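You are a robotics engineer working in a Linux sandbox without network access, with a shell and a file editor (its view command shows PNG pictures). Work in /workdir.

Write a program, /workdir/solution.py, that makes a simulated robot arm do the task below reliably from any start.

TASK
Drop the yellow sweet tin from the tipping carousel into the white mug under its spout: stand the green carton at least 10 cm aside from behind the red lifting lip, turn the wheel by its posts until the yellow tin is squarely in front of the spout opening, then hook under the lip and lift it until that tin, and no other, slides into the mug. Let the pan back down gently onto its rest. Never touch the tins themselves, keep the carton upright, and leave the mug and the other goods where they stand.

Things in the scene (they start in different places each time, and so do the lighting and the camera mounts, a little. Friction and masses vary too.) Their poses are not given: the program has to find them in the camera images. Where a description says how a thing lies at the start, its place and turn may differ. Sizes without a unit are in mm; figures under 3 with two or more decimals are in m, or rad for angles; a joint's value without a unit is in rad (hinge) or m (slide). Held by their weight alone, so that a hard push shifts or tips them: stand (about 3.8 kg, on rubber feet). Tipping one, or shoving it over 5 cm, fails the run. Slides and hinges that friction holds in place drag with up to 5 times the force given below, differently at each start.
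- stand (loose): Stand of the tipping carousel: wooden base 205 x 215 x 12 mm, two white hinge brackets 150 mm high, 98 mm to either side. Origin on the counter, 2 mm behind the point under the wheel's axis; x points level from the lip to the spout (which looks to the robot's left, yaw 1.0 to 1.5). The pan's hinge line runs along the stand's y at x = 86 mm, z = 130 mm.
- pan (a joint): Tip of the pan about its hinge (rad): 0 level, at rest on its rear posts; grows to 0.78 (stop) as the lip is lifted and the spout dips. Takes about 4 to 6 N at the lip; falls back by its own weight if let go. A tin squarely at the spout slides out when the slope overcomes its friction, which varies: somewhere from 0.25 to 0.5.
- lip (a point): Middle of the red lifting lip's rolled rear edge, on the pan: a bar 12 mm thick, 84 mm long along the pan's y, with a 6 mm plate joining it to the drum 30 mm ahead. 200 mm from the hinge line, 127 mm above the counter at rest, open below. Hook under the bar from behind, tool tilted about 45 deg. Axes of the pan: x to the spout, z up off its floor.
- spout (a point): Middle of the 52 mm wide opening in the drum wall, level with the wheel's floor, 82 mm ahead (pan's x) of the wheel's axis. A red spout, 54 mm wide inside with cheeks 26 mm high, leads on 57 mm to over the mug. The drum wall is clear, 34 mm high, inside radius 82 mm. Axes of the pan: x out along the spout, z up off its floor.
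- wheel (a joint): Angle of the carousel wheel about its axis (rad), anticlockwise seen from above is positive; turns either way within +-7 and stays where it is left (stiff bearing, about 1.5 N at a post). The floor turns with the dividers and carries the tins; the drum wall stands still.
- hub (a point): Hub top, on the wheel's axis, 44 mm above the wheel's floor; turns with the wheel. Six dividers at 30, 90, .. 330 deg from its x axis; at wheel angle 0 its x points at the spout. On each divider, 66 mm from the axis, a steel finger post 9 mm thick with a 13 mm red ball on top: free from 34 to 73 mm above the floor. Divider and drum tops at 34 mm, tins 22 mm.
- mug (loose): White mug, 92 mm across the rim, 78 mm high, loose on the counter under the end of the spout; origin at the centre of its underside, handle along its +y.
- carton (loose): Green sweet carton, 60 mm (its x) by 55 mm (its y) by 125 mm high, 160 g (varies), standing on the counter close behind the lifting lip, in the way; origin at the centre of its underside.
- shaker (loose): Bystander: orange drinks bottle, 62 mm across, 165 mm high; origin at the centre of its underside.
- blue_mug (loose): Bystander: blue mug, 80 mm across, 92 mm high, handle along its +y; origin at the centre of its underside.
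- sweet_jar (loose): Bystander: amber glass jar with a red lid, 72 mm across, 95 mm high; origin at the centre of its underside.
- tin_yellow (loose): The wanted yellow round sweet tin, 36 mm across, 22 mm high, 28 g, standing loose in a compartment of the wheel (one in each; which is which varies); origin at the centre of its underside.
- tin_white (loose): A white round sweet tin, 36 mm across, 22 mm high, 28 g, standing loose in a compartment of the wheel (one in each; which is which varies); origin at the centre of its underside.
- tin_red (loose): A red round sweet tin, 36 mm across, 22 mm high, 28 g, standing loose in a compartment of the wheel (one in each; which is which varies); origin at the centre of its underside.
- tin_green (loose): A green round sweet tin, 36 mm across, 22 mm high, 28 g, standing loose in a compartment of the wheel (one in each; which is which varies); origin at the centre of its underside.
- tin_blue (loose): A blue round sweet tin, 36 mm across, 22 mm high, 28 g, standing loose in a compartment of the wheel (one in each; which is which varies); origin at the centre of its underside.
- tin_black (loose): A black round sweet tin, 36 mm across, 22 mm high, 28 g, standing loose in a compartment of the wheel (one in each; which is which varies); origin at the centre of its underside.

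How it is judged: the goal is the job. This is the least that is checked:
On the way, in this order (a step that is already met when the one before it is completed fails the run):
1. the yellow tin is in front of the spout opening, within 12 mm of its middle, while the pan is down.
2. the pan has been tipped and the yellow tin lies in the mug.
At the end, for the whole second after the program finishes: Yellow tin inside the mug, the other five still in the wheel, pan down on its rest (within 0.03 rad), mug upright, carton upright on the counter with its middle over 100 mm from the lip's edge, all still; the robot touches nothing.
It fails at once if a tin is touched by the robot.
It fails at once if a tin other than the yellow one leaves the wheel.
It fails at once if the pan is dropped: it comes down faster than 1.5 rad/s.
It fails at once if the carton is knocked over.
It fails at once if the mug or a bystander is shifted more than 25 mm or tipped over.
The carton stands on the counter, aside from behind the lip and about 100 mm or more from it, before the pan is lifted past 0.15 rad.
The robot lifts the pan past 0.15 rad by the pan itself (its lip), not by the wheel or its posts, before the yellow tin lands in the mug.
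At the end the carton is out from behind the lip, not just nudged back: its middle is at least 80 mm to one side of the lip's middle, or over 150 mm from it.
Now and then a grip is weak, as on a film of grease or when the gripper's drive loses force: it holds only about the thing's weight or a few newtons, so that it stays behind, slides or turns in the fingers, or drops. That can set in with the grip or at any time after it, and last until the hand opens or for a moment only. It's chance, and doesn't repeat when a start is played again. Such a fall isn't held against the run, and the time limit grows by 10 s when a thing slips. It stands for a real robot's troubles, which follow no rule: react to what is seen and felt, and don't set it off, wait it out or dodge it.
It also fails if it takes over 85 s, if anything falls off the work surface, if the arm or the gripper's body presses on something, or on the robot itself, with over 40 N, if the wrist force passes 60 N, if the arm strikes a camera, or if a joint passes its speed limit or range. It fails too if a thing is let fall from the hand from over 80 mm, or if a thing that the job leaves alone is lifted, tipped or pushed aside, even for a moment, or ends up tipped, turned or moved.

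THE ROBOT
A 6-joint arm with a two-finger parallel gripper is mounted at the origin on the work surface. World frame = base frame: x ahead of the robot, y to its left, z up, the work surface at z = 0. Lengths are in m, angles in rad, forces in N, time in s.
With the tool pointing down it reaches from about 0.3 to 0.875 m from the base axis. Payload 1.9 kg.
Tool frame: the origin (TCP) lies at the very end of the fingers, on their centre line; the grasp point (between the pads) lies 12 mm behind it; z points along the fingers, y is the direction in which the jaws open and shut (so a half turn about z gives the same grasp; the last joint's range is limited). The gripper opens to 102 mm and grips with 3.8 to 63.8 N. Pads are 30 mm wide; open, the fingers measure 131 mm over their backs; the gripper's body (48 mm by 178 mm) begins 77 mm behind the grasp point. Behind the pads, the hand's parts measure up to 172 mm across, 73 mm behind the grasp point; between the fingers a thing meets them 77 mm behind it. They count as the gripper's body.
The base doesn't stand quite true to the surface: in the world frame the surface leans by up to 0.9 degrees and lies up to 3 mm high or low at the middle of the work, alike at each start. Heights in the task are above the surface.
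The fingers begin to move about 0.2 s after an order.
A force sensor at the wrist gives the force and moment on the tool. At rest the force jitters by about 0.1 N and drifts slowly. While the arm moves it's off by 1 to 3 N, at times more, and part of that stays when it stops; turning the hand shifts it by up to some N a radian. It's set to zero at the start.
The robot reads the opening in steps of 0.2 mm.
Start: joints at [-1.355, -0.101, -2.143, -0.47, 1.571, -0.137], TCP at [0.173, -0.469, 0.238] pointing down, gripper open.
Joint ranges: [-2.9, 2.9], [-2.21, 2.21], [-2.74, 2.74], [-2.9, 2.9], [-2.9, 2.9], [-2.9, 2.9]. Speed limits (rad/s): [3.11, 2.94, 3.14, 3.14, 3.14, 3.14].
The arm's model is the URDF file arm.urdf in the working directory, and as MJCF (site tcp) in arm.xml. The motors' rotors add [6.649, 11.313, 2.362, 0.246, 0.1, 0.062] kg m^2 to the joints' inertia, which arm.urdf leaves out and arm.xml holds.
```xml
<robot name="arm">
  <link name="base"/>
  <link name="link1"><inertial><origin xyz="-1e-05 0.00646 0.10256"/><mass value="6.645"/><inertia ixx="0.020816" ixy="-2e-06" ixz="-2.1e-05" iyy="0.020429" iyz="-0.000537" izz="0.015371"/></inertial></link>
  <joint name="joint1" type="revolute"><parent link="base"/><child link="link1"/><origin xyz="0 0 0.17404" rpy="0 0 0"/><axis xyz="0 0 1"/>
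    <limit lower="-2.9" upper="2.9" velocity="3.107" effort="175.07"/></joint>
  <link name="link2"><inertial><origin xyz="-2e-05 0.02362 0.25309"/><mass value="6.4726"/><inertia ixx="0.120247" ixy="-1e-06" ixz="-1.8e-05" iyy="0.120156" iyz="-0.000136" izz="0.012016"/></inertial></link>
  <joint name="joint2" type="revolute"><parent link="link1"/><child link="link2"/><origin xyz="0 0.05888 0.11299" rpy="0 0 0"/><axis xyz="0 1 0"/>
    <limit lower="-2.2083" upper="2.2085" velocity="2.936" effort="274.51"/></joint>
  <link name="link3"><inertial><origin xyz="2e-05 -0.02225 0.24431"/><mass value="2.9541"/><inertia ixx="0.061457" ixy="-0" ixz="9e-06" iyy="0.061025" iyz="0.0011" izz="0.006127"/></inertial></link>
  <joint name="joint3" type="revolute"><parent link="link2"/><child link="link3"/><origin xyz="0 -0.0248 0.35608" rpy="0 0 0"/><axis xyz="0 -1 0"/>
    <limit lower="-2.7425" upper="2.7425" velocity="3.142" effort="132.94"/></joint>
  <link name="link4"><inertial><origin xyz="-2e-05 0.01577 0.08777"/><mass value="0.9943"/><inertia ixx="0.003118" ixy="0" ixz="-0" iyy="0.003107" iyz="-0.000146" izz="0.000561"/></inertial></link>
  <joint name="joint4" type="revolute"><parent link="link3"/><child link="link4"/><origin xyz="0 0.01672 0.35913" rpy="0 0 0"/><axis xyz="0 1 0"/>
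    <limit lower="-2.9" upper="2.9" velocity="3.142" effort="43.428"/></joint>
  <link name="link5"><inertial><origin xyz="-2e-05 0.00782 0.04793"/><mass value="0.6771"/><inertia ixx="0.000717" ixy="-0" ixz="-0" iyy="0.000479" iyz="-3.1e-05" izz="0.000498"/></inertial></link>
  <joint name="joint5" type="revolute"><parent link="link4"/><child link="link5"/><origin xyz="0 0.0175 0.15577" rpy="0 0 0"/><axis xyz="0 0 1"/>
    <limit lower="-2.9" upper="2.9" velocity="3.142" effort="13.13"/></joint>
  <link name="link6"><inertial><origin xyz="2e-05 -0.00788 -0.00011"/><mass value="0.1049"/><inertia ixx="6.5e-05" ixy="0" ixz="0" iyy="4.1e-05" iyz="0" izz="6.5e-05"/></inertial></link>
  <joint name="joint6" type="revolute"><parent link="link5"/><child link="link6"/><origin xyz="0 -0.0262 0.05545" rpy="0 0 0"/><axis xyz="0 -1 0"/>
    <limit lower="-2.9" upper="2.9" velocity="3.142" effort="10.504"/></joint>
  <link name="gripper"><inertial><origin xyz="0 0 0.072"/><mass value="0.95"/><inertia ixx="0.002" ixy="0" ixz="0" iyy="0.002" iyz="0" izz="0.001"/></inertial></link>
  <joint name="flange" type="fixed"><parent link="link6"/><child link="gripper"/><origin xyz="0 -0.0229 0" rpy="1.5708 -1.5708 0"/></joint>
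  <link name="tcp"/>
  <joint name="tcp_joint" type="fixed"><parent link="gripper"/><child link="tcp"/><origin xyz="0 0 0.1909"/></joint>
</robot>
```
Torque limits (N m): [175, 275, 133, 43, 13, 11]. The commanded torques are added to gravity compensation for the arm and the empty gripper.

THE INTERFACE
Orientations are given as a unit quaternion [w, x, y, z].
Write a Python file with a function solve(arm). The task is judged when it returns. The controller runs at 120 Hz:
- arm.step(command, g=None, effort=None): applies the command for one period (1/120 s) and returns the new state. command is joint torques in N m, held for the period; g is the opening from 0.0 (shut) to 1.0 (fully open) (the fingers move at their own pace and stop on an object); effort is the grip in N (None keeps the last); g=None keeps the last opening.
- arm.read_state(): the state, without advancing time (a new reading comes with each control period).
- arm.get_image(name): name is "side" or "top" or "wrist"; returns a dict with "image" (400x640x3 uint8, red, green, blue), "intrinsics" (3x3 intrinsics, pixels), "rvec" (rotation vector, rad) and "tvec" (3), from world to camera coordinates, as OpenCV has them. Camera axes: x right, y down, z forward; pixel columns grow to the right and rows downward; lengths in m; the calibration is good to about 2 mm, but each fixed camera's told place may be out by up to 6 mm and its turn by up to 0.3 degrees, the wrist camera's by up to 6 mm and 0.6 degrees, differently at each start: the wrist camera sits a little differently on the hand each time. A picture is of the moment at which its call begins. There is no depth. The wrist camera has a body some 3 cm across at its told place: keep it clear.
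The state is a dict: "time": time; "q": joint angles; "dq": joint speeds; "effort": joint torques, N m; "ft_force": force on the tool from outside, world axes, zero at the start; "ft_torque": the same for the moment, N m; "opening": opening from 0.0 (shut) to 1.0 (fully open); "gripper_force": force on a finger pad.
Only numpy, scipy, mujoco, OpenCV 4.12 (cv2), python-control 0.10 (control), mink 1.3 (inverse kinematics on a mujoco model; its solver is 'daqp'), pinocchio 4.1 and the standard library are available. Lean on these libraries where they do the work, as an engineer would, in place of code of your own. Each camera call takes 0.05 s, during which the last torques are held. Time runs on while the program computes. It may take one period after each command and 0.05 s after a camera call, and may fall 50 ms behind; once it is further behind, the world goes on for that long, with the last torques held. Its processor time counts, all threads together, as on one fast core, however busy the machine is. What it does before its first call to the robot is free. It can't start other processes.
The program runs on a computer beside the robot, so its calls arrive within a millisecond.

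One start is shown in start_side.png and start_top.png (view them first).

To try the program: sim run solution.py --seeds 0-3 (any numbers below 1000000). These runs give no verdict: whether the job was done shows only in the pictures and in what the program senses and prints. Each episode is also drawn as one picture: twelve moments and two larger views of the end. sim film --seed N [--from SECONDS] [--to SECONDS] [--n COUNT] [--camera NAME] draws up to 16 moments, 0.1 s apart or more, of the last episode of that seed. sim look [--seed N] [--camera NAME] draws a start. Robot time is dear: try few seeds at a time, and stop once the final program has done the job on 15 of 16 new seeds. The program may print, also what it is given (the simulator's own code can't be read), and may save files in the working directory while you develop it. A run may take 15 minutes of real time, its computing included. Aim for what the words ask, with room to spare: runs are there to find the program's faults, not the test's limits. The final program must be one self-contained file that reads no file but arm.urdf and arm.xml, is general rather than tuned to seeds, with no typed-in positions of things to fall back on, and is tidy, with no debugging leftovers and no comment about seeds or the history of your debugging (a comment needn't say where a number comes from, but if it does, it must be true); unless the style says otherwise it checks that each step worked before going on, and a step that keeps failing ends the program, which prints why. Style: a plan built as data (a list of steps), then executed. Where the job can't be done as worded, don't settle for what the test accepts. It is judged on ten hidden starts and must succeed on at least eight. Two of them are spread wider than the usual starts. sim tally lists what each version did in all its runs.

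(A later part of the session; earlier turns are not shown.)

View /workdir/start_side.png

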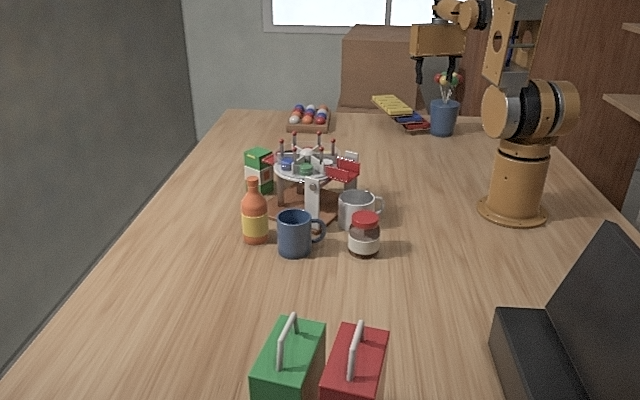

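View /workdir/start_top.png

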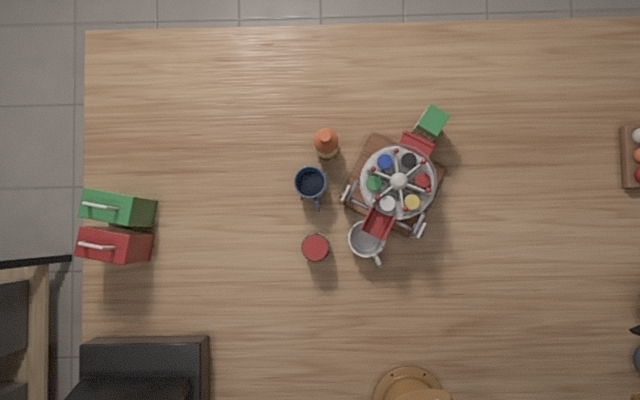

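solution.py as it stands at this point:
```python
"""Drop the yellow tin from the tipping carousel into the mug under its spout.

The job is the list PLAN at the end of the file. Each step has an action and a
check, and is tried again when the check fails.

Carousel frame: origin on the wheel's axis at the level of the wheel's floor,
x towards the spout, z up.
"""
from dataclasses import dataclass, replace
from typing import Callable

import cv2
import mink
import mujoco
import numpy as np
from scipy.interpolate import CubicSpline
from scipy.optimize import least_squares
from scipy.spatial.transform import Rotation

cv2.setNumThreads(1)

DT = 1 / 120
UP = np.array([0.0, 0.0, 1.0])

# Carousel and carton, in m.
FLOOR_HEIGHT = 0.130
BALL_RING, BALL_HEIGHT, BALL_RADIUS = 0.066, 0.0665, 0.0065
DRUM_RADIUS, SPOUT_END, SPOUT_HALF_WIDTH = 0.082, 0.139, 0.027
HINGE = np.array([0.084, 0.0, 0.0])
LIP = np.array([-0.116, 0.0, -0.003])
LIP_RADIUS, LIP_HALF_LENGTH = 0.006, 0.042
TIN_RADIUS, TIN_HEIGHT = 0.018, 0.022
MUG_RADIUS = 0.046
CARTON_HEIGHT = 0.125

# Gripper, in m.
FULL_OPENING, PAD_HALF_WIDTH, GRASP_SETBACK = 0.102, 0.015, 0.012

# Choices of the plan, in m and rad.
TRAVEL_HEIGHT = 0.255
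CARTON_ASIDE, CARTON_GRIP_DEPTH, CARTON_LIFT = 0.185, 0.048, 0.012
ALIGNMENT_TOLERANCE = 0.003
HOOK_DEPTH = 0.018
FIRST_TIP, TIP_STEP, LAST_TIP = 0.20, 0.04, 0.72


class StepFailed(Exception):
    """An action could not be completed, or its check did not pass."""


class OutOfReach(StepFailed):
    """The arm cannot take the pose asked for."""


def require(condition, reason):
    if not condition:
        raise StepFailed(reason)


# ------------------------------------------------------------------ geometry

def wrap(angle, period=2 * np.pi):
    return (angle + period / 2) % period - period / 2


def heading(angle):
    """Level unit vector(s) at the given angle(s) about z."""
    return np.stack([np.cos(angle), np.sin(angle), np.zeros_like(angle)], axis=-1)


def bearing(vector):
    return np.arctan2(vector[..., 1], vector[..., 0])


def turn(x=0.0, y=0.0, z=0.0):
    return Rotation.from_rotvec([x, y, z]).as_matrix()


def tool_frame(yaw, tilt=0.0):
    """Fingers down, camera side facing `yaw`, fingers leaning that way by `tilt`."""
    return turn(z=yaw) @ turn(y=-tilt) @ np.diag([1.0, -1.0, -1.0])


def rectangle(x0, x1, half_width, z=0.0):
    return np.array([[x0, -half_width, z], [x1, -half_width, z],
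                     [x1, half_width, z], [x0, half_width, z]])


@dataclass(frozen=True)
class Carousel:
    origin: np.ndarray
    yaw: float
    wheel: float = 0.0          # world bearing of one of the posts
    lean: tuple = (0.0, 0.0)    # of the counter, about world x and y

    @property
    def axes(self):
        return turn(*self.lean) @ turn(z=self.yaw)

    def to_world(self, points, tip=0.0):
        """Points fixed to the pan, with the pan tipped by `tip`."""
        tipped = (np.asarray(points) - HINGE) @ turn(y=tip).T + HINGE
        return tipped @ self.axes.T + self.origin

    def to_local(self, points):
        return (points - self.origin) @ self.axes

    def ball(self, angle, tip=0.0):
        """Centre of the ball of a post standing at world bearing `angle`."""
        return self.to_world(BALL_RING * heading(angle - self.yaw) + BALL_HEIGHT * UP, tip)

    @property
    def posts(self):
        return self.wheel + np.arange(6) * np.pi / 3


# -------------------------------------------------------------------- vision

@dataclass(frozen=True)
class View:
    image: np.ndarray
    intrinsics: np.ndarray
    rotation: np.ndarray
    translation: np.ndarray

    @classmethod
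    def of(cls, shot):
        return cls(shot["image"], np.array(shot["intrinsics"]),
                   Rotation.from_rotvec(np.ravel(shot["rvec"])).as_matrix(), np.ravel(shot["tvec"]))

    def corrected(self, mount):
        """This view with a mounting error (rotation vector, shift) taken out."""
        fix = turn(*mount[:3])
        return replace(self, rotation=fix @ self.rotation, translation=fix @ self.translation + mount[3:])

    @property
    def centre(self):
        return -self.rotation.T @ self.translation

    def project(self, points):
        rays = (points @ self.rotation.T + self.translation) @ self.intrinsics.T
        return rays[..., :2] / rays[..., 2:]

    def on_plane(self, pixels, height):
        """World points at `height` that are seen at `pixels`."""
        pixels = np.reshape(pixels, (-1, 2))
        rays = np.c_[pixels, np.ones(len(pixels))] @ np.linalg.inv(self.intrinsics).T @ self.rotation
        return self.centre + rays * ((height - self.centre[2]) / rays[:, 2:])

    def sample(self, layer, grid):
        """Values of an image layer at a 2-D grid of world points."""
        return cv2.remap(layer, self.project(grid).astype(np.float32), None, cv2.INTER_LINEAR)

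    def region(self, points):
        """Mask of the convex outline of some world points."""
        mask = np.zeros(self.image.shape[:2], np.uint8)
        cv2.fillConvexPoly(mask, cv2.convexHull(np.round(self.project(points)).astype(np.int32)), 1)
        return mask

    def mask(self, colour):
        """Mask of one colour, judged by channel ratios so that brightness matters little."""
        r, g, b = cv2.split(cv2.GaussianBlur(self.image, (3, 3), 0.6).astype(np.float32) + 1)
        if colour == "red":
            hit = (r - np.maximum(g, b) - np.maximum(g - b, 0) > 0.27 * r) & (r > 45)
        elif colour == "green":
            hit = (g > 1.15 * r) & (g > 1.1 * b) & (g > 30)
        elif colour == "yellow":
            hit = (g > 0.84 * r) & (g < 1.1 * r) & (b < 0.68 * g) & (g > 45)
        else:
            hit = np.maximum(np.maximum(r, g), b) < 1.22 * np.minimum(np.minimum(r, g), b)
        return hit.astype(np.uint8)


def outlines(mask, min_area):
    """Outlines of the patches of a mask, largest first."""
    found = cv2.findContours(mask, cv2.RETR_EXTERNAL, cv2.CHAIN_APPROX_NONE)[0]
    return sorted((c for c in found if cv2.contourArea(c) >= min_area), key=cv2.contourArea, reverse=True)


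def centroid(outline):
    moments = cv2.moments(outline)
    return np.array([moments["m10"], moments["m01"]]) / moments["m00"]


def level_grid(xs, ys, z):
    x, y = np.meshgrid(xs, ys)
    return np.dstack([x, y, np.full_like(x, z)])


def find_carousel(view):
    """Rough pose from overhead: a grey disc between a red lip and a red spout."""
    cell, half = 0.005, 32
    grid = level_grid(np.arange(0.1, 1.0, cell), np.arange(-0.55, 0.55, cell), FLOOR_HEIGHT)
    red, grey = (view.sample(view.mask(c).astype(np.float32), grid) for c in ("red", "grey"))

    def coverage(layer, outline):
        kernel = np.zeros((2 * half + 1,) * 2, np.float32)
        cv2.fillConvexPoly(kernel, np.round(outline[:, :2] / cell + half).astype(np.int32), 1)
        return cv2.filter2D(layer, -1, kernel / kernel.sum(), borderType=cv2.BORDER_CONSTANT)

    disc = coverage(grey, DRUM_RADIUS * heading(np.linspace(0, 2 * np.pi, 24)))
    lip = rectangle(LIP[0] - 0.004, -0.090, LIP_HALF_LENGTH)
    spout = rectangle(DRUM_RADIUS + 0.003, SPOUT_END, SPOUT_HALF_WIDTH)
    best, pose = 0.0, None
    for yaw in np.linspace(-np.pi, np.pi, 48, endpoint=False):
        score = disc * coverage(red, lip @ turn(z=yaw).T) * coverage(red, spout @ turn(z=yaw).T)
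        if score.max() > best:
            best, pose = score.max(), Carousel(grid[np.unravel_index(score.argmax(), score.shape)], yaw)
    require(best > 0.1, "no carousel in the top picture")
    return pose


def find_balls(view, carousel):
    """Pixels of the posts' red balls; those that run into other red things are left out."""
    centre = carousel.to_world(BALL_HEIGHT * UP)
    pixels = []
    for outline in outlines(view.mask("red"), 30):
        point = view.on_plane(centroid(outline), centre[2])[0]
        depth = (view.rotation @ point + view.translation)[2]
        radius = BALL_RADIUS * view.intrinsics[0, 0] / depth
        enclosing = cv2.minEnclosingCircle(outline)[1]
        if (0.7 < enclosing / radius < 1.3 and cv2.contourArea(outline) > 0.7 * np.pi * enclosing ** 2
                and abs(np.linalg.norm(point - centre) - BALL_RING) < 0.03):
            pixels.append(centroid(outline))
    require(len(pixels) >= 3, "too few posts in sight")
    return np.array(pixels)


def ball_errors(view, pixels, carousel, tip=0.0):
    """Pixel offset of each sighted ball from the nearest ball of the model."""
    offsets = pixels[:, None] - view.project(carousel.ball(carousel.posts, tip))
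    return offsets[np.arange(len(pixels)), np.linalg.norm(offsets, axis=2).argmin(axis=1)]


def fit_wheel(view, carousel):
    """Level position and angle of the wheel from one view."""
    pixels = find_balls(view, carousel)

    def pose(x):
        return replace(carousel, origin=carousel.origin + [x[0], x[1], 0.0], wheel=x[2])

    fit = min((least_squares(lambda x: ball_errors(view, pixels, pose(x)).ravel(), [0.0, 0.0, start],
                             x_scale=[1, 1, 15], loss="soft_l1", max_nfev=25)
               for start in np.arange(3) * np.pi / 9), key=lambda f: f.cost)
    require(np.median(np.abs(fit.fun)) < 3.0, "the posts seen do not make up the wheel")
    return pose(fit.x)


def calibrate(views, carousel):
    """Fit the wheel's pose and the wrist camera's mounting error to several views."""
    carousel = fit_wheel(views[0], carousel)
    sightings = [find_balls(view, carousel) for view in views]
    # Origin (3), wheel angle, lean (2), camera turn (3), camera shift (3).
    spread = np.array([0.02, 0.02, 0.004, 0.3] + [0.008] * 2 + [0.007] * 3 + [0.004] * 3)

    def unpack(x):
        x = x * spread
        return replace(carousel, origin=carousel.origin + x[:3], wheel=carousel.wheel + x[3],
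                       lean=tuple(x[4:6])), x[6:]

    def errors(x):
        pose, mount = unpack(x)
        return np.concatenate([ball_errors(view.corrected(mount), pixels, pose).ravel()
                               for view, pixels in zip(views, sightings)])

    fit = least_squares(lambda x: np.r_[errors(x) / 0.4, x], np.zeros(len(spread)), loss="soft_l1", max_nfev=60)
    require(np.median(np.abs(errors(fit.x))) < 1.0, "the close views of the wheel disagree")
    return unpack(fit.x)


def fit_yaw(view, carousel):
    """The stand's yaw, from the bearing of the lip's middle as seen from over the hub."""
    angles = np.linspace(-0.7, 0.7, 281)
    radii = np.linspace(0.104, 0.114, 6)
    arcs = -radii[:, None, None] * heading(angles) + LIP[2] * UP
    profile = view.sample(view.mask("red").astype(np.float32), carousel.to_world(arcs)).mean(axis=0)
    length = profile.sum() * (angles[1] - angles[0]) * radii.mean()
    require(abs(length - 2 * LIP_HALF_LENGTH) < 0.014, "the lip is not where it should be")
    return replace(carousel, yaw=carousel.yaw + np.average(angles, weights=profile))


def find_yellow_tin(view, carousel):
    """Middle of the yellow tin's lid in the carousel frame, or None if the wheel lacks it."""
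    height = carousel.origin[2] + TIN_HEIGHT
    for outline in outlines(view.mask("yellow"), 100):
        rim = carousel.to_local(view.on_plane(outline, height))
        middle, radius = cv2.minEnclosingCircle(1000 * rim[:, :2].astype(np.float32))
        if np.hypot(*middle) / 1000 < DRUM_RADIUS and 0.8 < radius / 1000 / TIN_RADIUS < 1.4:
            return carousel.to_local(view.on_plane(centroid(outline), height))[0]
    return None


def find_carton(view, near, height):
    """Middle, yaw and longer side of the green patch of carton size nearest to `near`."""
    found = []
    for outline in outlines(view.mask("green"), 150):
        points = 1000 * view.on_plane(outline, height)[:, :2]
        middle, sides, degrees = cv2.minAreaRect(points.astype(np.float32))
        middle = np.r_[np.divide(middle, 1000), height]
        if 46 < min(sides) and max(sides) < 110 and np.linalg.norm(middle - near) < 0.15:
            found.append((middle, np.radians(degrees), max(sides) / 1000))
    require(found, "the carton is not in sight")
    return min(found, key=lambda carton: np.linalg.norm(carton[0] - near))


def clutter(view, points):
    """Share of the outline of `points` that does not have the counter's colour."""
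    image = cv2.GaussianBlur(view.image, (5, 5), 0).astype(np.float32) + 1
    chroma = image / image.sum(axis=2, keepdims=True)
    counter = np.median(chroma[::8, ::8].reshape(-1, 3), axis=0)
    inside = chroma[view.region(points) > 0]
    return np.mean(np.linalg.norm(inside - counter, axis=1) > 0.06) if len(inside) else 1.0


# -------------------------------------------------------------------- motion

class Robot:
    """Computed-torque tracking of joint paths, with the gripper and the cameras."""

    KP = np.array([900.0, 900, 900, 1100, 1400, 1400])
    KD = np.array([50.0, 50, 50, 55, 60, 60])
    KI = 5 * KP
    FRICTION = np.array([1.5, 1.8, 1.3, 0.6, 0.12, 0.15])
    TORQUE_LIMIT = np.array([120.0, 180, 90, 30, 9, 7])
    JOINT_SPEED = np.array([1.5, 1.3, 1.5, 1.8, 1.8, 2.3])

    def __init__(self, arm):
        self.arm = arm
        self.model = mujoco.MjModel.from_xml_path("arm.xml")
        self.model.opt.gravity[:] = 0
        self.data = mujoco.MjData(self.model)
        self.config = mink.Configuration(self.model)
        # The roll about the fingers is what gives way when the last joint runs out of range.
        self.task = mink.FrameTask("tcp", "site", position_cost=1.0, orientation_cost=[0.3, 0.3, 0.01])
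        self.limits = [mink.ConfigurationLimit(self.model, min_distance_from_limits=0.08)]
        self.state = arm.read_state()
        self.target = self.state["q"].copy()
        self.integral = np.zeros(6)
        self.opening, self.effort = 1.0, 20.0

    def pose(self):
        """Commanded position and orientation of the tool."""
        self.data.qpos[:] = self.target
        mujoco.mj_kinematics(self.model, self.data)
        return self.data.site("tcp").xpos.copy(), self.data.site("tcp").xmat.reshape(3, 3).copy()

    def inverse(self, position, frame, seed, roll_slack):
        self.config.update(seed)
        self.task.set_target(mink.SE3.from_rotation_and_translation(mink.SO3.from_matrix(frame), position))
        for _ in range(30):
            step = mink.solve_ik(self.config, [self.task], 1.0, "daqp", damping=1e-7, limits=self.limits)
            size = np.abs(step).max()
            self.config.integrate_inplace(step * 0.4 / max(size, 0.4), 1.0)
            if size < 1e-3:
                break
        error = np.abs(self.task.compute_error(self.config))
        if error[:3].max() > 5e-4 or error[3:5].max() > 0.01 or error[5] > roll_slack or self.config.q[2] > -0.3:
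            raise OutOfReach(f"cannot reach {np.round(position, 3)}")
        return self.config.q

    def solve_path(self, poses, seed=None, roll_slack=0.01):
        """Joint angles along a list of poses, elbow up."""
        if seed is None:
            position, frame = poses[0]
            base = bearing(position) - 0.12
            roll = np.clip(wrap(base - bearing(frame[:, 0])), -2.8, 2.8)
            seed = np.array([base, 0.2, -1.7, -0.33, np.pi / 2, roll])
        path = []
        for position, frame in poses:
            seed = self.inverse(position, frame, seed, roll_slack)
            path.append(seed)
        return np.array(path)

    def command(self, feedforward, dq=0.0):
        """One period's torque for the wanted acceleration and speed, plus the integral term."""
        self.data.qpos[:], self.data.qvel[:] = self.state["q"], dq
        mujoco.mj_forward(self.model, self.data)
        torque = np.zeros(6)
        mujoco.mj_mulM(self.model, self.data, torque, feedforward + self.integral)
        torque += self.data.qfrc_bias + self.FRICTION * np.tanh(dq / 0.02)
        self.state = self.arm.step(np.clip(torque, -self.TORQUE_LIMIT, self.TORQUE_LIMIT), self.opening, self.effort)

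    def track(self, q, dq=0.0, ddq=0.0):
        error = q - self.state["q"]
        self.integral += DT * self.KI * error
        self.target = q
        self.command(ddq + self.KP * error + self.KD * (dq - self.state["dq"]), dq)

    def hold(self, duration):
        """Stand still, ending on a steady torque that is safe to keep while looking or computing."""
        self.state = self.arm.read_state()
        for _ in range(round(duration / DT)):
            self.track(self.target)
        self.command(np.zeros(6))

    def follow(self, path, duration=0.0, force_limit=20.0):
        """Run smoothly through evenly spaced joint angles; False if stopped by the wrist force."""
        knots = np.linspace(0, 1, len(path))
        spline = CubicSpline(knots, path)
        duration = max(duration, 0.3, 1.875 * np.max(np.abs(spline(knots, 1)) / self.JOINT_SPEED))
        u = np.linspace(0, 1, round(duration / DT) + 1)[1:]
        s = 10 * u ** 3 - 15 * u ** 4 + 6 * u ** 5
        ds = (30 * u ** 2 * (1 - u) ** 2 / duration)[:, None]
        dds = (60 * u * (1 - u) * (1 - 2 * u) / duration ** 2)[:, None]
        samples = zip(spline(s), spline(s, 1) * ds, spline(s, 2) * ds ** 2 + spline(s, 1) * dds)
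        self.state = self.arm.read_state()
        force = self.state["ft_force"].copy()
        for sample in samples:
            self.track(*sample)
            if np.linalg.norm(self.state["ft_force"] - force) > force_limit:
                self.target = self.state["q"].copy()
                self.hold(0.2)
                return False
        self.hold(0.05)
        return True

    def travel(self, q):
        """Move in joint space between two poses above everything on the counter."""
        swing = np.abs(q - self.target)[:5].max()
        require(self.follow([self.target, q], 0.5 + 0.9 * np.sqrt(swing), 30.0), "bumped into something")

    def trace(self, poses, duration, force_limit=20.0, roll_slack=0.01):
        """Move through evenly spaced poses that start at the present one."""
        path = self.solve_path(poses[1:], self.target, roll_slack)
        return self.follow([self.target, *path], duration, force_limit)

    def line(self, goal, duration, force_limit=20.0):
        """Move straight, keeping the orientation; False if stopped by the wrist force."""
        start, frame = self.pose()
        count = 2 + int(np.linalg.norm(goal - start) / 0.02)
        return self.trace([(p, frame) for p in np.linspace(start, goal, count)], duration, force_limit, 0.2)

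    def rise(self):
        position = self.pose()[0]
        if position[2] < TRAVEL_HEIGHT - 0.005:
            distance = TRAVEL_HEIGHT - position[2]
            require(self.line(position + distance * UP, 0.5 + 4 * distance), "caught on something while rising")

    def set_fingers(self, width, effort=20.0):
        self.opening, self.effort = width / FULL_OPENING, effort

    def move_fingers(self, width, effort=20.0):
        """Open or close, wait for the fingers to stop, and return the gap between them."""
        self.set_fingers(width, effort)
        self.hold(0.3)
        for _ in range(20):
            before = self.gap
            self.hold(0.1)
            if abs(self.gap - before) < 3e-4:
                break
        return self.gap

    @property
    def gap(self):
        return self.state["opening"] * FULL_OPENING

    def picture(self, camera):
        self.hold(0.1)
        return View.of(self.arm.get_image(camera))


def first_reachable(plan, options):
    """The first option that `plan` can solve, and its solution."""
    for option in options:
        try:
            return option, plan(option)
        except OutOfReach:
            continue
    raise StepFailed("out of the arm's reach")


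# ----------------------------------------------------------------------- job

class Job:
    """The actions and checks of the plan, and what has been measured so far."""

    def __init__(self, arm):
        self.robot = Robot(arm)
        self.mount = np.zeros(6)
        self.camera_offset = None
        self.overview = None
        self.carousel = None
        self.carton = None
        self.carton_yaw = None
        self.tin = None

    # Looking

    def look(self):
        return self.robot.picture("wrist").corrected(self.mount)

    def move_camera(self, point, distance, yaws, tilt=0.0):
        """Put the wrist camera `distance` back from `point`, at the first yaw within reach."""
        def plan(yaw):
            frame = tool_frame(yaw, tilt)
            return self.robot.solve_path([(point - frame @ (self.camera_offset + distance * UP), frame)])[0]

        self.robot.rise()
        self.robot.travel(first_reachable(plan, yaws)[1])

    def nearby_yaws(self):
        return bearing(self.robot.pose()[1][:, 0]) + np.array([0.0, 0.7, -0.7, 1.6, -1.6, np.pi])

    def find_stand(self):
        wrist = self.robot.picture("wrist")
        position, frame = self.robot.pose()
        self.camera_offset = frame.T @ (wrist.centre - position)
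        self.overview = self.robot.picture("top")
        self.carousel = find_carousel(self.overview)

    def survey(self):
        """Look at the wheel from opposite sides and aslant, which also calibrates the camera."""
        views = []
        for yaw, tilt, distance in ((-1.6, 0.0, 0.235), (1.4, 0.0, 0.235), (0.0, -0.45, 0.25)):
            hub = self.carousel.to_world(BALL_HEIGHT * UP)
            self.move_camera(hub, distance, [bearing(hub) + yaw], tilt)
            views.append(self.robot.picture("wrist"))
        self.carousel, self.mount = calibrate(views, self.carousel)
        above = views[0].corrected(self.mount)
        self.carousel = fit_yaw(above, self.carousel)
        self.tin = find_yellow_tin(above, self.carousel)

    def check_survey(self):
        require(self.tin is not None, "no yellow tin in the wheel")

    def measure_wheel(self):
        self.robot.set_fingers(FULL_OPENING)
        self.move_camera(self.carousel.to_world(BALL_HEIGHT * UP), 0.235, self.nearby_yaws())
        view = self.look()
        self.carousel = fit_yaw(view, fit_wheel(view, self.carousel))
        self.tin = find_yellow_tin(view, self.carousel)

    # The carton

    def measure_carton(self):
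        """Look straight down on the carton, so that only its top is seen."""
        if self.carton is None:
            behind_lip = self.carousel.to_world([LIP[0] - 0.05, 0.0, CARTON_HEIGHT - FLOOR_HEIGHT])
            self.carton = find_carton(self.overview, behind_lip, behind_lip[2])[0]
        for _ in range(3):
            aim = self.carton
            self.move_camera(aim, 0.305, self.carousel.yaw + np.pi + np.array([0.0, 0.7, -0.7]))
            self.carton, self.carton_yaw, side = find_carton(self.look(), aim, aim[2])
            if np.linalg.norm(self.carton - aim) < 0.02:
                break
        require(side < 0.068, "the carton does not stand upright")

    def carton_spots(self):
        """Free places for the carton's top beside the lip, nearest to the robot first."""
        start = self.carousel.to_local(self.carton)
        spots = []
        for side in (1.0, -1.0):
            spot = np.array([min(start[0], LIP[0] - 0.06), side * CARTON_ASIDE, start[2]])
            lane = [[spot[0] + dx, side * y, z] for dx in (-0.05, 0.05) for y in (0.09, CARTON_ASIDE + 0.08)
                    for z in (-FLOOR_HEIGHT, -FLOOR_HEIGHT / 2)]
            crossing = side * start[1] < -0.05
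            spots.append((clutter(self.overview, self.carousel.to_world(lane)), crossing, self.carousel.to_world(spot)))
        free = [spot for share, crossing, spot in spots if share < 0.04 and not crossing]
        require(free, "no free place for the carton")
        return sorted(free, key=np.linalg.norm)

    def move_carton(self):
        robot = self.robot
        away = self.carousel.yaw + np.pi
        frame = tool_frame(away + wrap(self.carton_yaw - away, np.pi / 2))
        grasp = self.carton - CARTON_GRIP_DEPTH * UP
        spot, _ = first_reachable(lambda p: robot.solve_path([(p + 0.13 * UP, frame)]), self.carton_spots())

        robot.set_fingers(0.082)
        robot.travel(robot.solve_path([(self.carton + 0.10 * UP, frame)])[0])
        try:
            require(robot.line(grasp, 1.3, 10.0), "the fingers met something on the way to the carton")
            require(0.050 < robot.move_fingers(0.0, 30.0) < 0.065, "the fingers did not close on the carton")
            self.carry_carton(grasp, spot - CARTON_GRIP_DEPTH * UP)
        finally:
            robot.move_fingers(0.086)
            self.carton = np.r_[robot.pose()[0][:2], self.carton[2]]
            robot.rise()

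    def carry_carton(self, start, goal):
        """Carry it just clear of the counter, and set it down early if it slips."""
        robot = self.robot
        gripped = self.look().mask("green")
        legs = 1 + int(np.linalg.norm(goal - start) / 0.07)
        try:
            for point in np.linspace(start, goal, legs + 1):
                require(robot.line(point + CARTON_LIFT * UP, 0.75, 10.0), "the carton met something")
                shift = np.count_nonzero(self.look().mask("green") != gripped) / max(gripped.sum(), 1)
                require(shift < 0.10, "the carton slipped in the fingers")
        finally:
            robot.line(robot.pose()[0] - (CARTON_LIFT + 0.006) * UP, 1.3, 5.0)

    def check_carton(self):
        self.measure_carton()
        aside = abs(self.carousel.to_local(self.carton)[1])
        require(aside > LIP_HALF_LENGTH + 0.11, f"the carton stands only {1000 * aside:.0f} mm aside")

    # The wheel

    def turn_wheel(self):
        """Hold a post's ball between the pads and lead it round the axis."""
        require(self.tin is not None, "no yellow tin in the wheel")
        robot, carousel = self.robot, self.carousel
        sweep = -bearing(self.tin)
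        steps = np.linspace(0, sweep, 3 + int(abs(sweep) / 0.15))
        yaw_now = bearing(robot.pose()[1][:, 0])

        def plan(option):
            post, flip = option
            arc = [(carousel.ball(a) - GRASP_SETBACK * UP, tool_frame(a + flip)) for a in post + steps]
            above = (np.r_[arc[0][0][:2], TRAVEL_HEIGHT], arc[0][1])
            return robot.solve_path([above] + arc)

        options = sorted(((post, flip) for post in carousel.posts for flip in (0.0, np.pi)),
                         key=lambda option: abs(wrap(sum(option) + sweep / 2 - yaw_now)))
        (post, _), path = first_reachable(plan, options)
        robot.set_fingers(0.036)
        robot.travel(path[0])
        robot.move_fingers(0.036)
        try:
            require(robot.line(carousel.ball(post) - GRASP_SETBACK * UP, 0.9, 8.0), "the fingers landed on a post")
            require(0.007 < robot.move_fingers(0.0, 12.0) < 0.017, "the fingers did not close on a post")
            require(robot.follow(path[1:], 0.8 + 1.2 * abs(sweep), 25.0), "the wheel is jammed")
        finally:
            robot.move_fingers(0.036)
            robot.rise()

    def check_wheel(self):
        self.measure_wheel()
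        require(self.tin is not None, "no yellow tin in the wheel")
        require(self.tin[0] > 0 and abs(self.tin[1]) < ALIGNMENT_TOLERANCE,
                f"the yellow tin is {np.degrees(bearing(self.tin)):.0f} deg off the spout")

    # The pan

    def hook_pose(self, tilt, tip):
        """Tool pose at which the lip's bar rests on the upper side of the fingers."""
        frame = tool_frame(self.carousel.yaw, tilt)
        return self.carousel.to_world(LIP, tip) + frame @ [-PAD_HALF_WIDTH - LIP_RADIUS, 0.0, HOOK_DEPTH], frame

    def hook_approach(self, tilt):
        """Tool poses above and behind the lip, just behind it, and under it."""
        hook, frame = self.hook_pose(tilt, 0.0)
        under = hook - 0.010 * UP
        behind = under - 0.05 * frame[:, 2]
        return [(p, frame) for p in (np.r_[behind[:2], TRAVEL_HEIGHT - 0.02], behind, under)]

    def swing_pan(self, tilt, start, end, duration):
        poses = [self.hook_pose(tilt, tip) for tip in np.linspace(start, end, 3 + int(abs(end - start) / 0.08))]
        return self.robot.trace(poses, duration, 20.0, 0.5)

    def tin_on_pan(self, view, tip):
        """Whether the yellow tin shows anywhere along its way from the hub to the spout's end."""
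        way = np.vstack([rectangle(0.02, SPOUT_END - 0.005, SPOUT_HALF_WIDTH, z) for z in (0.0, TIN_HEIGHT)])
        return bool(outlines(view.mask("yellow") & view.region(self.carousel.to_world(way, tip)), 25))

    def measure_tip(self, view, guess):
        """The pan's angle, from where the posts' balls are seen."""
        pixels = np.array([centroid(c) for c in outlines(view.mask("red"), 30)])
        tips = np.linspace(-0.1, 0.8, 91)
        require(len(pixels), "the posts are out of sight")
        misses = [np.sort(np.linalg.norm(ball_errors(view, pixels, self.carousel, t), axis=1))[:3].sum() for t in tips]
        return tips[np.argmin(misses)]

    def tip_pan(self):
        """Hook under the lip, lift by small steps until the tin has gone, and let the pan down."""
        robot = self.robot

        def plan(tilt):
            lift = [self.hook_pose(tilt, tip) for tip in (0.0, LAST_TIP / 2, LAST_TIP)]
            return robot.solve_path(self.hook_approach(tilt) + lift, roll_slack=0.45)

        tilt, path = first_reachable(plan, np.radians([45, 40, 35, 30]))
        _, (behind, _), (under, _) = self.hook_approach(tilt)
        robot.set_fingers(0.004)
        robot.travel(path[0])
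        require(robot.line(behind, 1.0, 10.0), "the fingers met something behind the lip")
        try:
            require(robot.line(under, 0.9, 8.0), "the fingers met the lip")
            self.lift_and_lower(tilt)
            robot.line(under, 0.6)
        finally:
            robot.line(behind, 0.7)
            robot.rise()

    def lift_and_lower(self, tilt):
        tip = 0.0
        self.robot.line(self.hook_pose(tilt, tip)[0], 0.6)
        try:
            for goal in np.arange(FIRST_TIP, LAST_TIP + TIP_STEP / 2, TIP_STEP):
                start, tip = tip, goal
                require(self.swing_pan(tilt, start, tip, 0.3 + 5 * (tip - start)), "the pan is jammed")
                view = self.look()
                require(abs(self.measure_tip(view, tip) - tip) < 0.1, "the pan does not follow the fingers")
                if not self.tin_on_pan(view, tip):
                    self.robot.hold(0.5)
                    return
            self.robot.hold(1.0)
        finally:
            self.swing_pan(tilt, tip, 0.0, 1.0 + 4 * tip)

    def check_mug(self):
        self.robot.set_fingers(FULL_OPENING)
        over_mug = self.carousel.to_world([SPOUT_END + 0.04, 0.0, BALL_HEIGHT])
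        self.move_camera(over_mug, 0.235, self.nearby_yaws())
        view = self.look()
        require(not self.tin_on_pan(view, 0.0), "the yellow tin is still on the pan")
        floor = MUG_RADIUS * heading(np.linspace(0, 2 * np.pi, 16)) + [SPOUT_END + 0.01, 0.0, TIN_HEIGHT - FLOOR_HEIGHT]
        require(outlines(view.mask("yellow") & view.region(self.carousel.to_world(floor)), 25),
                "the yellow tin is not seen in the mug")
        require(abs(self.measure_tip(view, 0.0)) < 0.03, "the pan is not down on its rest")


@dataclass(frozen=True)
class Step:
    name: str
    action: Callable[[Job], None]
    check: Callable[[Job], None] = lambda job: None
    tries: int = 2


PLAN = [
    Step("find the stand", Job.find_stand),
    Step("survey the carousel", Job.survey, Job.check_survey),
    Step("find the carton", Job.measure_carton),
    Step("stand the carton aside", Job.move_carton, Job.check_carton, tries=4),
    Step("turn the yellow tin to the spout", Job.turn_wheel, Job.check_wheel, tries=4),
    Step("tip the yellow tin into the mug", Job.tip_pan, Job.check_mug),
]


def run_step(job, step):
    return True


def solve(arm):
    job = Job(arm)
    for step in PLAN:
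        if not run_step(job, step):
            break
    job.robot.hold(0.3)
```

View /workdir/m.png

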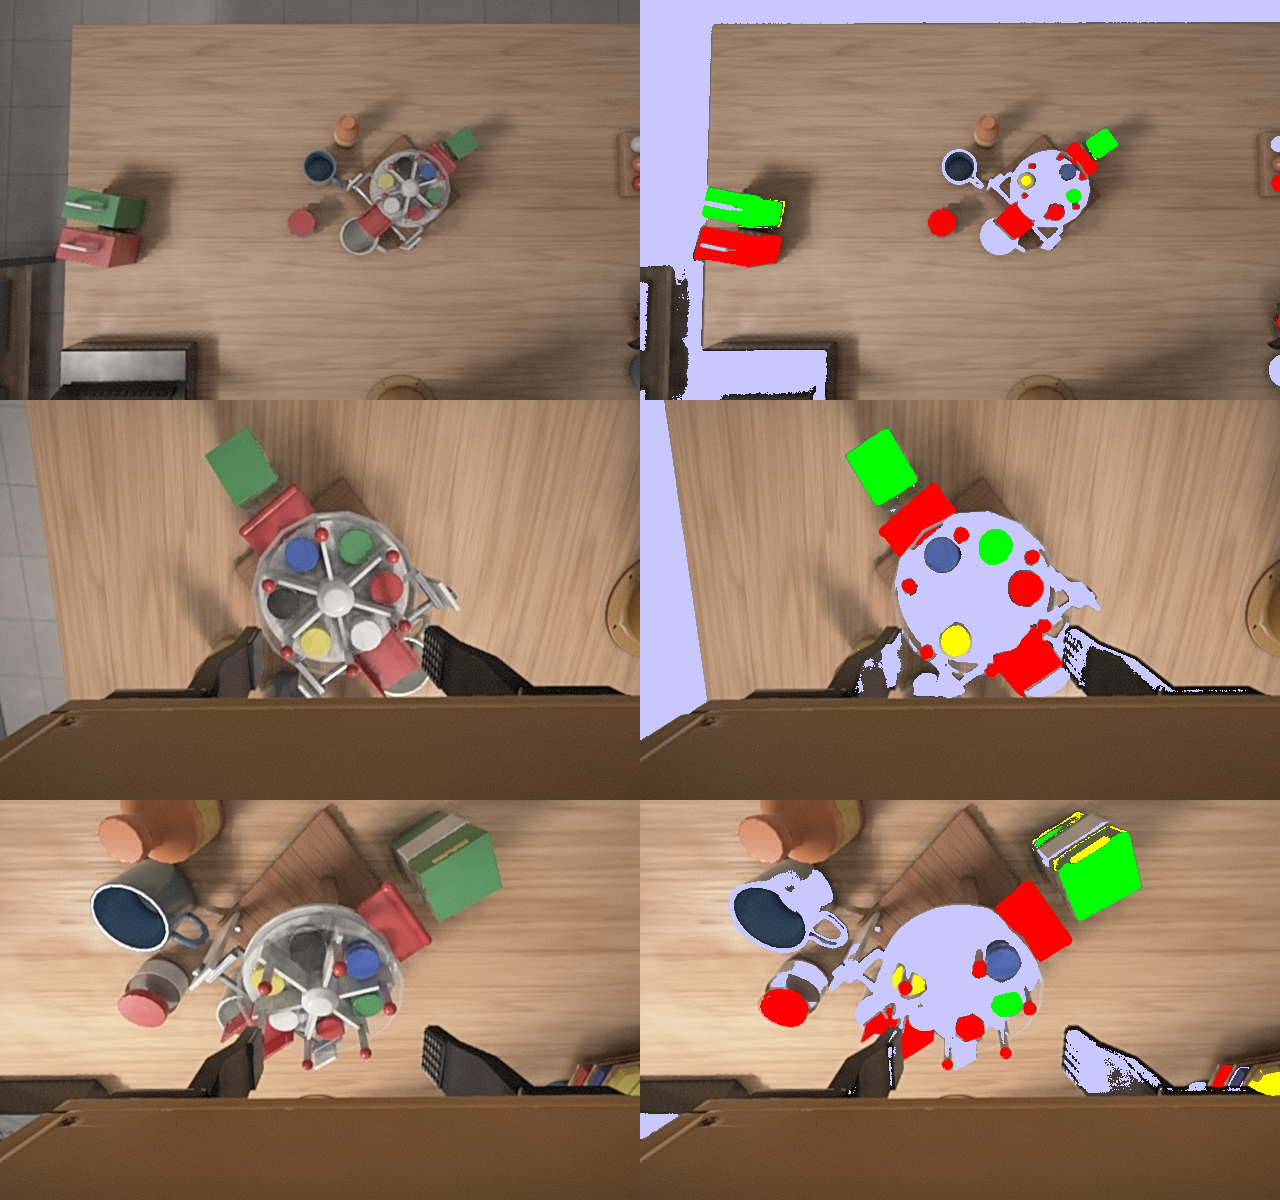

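```bash
cd /workdir; python3 - <<'E'
s=open('solution.py').read()
s=s.replace('''    check: Callable[[Job], None] = lambda job: None
''','''    check: Optional[Callable[[Job], None]] = None
''').replace("import Callable","import Callable, Optional")
s=s.replace('''def run_step(job, step):
    return True


def solve(arm):
    job = Job(arm)
    for step in PLAN:
        if not run_step(job, step):
            break
    job.robot.hold(0.3)
''','''def attempt(function, job, name):
    try:
        function(job)
    except StepFailed as reason:
        print(f"{name}: {reason}")
        return False
    return True


def run_step(job, step):
    """Try a step until it has worked. Its check has the last word, and measures anew for the next try."""
    for _ in range(step.tries):
        done = attempt(step.action, job, step.name)
        if step.check:
            done = attempt(step.check, job, step.name)
        if done:
            return True
    return False


def solve(arm):
    job = Job(arm)
    for step in PLAN:
        if not run_step(job, step):
            print(f"Stopped: could not {step.name} in {step.tries} tries.")
            break
    else:
        print(f"Done after {job.robot.state['time']:.1f} s: the yellow tin is in the mug.")
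    job.robot.hold(0.3)
''')
s=s.replace("def measure_tip(self, view, guess)","def measure_tip(self, view)").replace("measure_tip(view, tip)","measure_tip(view)").replace("measure_tip(view, 0.0)","measure_tip(view)")
open('solution.py','w').write(s)
E
cat > dbg_tail.py <<'E'

import pickle as _pk, os as _os
_solve=solve
def solve(arm):
    np.set_printoptions(precision=4,suppress=True,linewidth=200)
    shots=[];log=[];J=[]
    class A:
        def read_state(s): return arm.read_state()
        def step(s,*a):
            st=arm.step(*a); log.append(np.r_[st['time'],st['q'],J[0].robot.target if J else st['q'],st['ft_force'],st['opening'],st['gripper_force']]); return st
        def get_image(s,n):
            d=arm.get_image(n); shots.append((log[-1][0],n,d,J[0].carousel,J[0].mount)); return d
    i0=Job.__init__
    def init(s,a): i0(s,a); J[:]=[s]
    Job.__init__=init
    global attempt
    a0=attempt
    def att(f,job,name):
        n=len(log); r=a0(f,job,name); c=job.carousel
        L=np.array(log[n:]) if len(log)>n else np.zeros((1,18))
        extra={'find_stand':lambda:(c.origin,c.yaw),'survey':lambda:(c.origin,c.yaw,np.array(c.lean),job.mount,job.tin),
          'measure_carton':lambda:(c.to_local(job.carton),wrap(job.carton_yaw-c.yaw,np.pi/2)),'check_carton':lambda:(c.to_local(job.carton),),'check_wheel':lambda:(c.origin,c.yaw,job.tin)}.get(f.__name__,lambda:())
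        print(f"  [{job.robot.state['time']:.1f}] {f.__name__} {r} Fmax {np.linalg.norm(L[:,13:16]-L[0,13:16],axis=1).max():.1f}",*(extra() if r else ()))
        return r
    attempt=att
    m0=Job.measure_tip
    tips=[]
    def mt(s,v): t=m0(s,v); tips.append(round(float(t),2)); return t
    Job.measure_tip=mt
    try: _solve(A())
    finally:
        print('  tips',tips)
        Job.__init__=i0; attempt=a0; Job.measure_tip=m0
        c=J[0].carousel
        tag=f"{c.origin[0]*1000:.0f}_{c.origin[1]*1000:.0f}"
        print('  tag',tag)
        _pk.dump(([(t,n,d,c and vars(c),m) for t,n,d,c,m in shots],np.array(log)),open(f'data/r_{tag}.pkl','wb'))
E
cat > reach.py <<'E'
import solution as S,numpy as np
class A:
    def read_state(s): return {'q':np.zeros(6)}
j=S.Job(A())
for x in (.45,.5,.55,.6,.63,.66):
  for y in (-.1,0,.15,.25):
    out=[]
    for yaw in (1.2,2.0,2.3,2.6,2.9,3.1,3.3):
        j.carousel=S.Carousel(np.array([x,y,.13]),yaw)
        def plan(t): return j.robot.solve_path(j.hook_approach(t)+[j.hook_pose(t,a) for a in (0,.36,.72)],roll_slack=.45)
        try: t,p=S.first_reachable(plan,np.radians([45,40,35,30])); out.append(f"{np.degrees(t):.0f}/{p[3,5]:5.2f}/{p[:,2].max():.1f}")
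        except S.StepFailed: out.append('      X      ')
    print(x,y,*out,sep='\t')
E
python3 reach.py
```

```text
0.45	-0.1	45/-2.32/-1.9	45/-2.79/-1.1	45/-2.82/-0.9	45/-2.82/-0.7	45/ 2.82/-0.6	45/ 2.82/-0.6	45/ 2.82/-0.7
0.45	0	45/-2.17/-2.2	45/-2.69/-1.4	45/-2.82/-1.1	45/-2.82/-0.9	45/-2.82/-0.7	45/ 2.82/-0.7	45/ 2.82/-0.7
0.45	0.15	      X      	45/-2.48/-1.6	45/-2.66/-1.3	45/-2.82/-1.0	45/-2.82/-0.7	45/-2.82/-0.6	45/-2.82/-0.5
0.45	0.25	      X      	45/-2.31/-1.8	45/-2.52/-1.4	45/-2.70/-1.0	45/-2.82/-0.6	45/-2.82/-0.3	40/-2.82/-0.4
0.5	-0.1	45/-2.23/-1.9	45/-2.76/-0.9	45/-2.82/-0.5	40/-2.82/-0.5	40/ 2.82/-0.3	40/ 2.82/-0.4	40/ 2.82/-0.5
0.5	0	45/-2.07/-2.1	45/-2.66/-1.2	45/-2.82/-0.9	45/-2.82/-0.5	40/-2.82/-0.5	40/ 2.82/-0.5	40/ 2.82/-0.5
0.5	0.15	45/-1.69/-2.4	45/-2.46/-1.5	45/-2.65/-1.1	45/-2.81/-0.7	40/-2.82/-0.6	40/-2.82/-0.3	35/ 2.82/-0.6
0.5	0.25	45/-1.36/-2.5	45/-2.29/-1.6	45/-2.52/-1.2	45/-2.70/-0.7	40/-2.82/-0.4	35/-2.82/-0.4	30/-2.82/-0.6
0.55	-0.1	45/-2.16/-1.8	45/-2.73/-0.7	40/-2.82/-0.3	30/-2.82/-0.6	30/ 2.82/-0.5	30/ 2.82/-0.5	30/ 2.82/-0.6
0.55	0	45/-1.99/-2.0	45/-2.63/-1.0	45/-2.80/-0.5	35/-2.82/-0.6	30/-2.82/-0.6	30/ 2.82/-0.6	30/ 2.82/-0.6
0.55	0.15	45/-1.62/-2.3	45/-2.44/-1.3	45/-2.64/-0.8	40/-2.77/-0.5	30/-2.82/-0.6	30/-2.82/-0.5	30/ 2.82/-0.4
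0.55	0.25	45/-1.32/-2.4	45/-2.28/-1.4	45/-2.52/-0.9	40/-2.67/-0.5	30/-2.79/-0.5	      X      	      X      
0.6	-0.1	45/-2.08/-1.7	40/-2.66/-0.5	30/-2.79/-0.5	      X      	      X      	      X      	      X      
0.6	0	45/-1.91/-1.9	45/-2.60/-0.7	35/-2.71/-0.6	30/-2.82/-0.3	      X      	      X      	      X      
0.6	0.15	45/-1.57/-2.2	45/-2.42/-1.1	45/-2.63/-0.4	30/-2.71/-0.5	      X      	      X      	      X      
0.6	0.25	45/-1.30/-2.2	45/-2.27/-1.2	45/-2.51/-0.6	30/-2.60/-0.5	      X      	      X      	      X      
0.63	-0.1	45/-2.04/-1.6	35/-2.60/-0.5	      X      	      X      	      X      	      X      	      X      
0.63	0	45/-1.87/-1.9	45/-2.59/-0.5	30/-2.67/-0.5	      X      	      X      	      X      	      X      
0.63	0.15	45/-1.54/-2.1	45/-2.41/-0.9	40/-2.58/-0.3	      X      	      X      	      X      	      X      
0.63	0.25	45/-1.28/-2.1	45/-2.27/-1.1	40/-2.46/-0.5	      X      	      X      	      X      	      X      
0.66	-0.1	45/-2.01/-1.6	30/-2.55/-0.5	      X      	      X      	      X      	      X      	      X      
0.66	0	45/-1.84/-1.8	40/-2.53/-0.4	      X      	      X      	      X      	      X      	      X      
0.66	0.15	45/-1.51/-2.0	45/-2.40/-0.7	30/-2.49/-0.5	      X      	      X      	      X      	      X      
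0.66	0.25	45/-1.27/-2.1	45/-2.26/-0.9	35/-2.41/-0.4	      X      	      X      	      X      	      X
```

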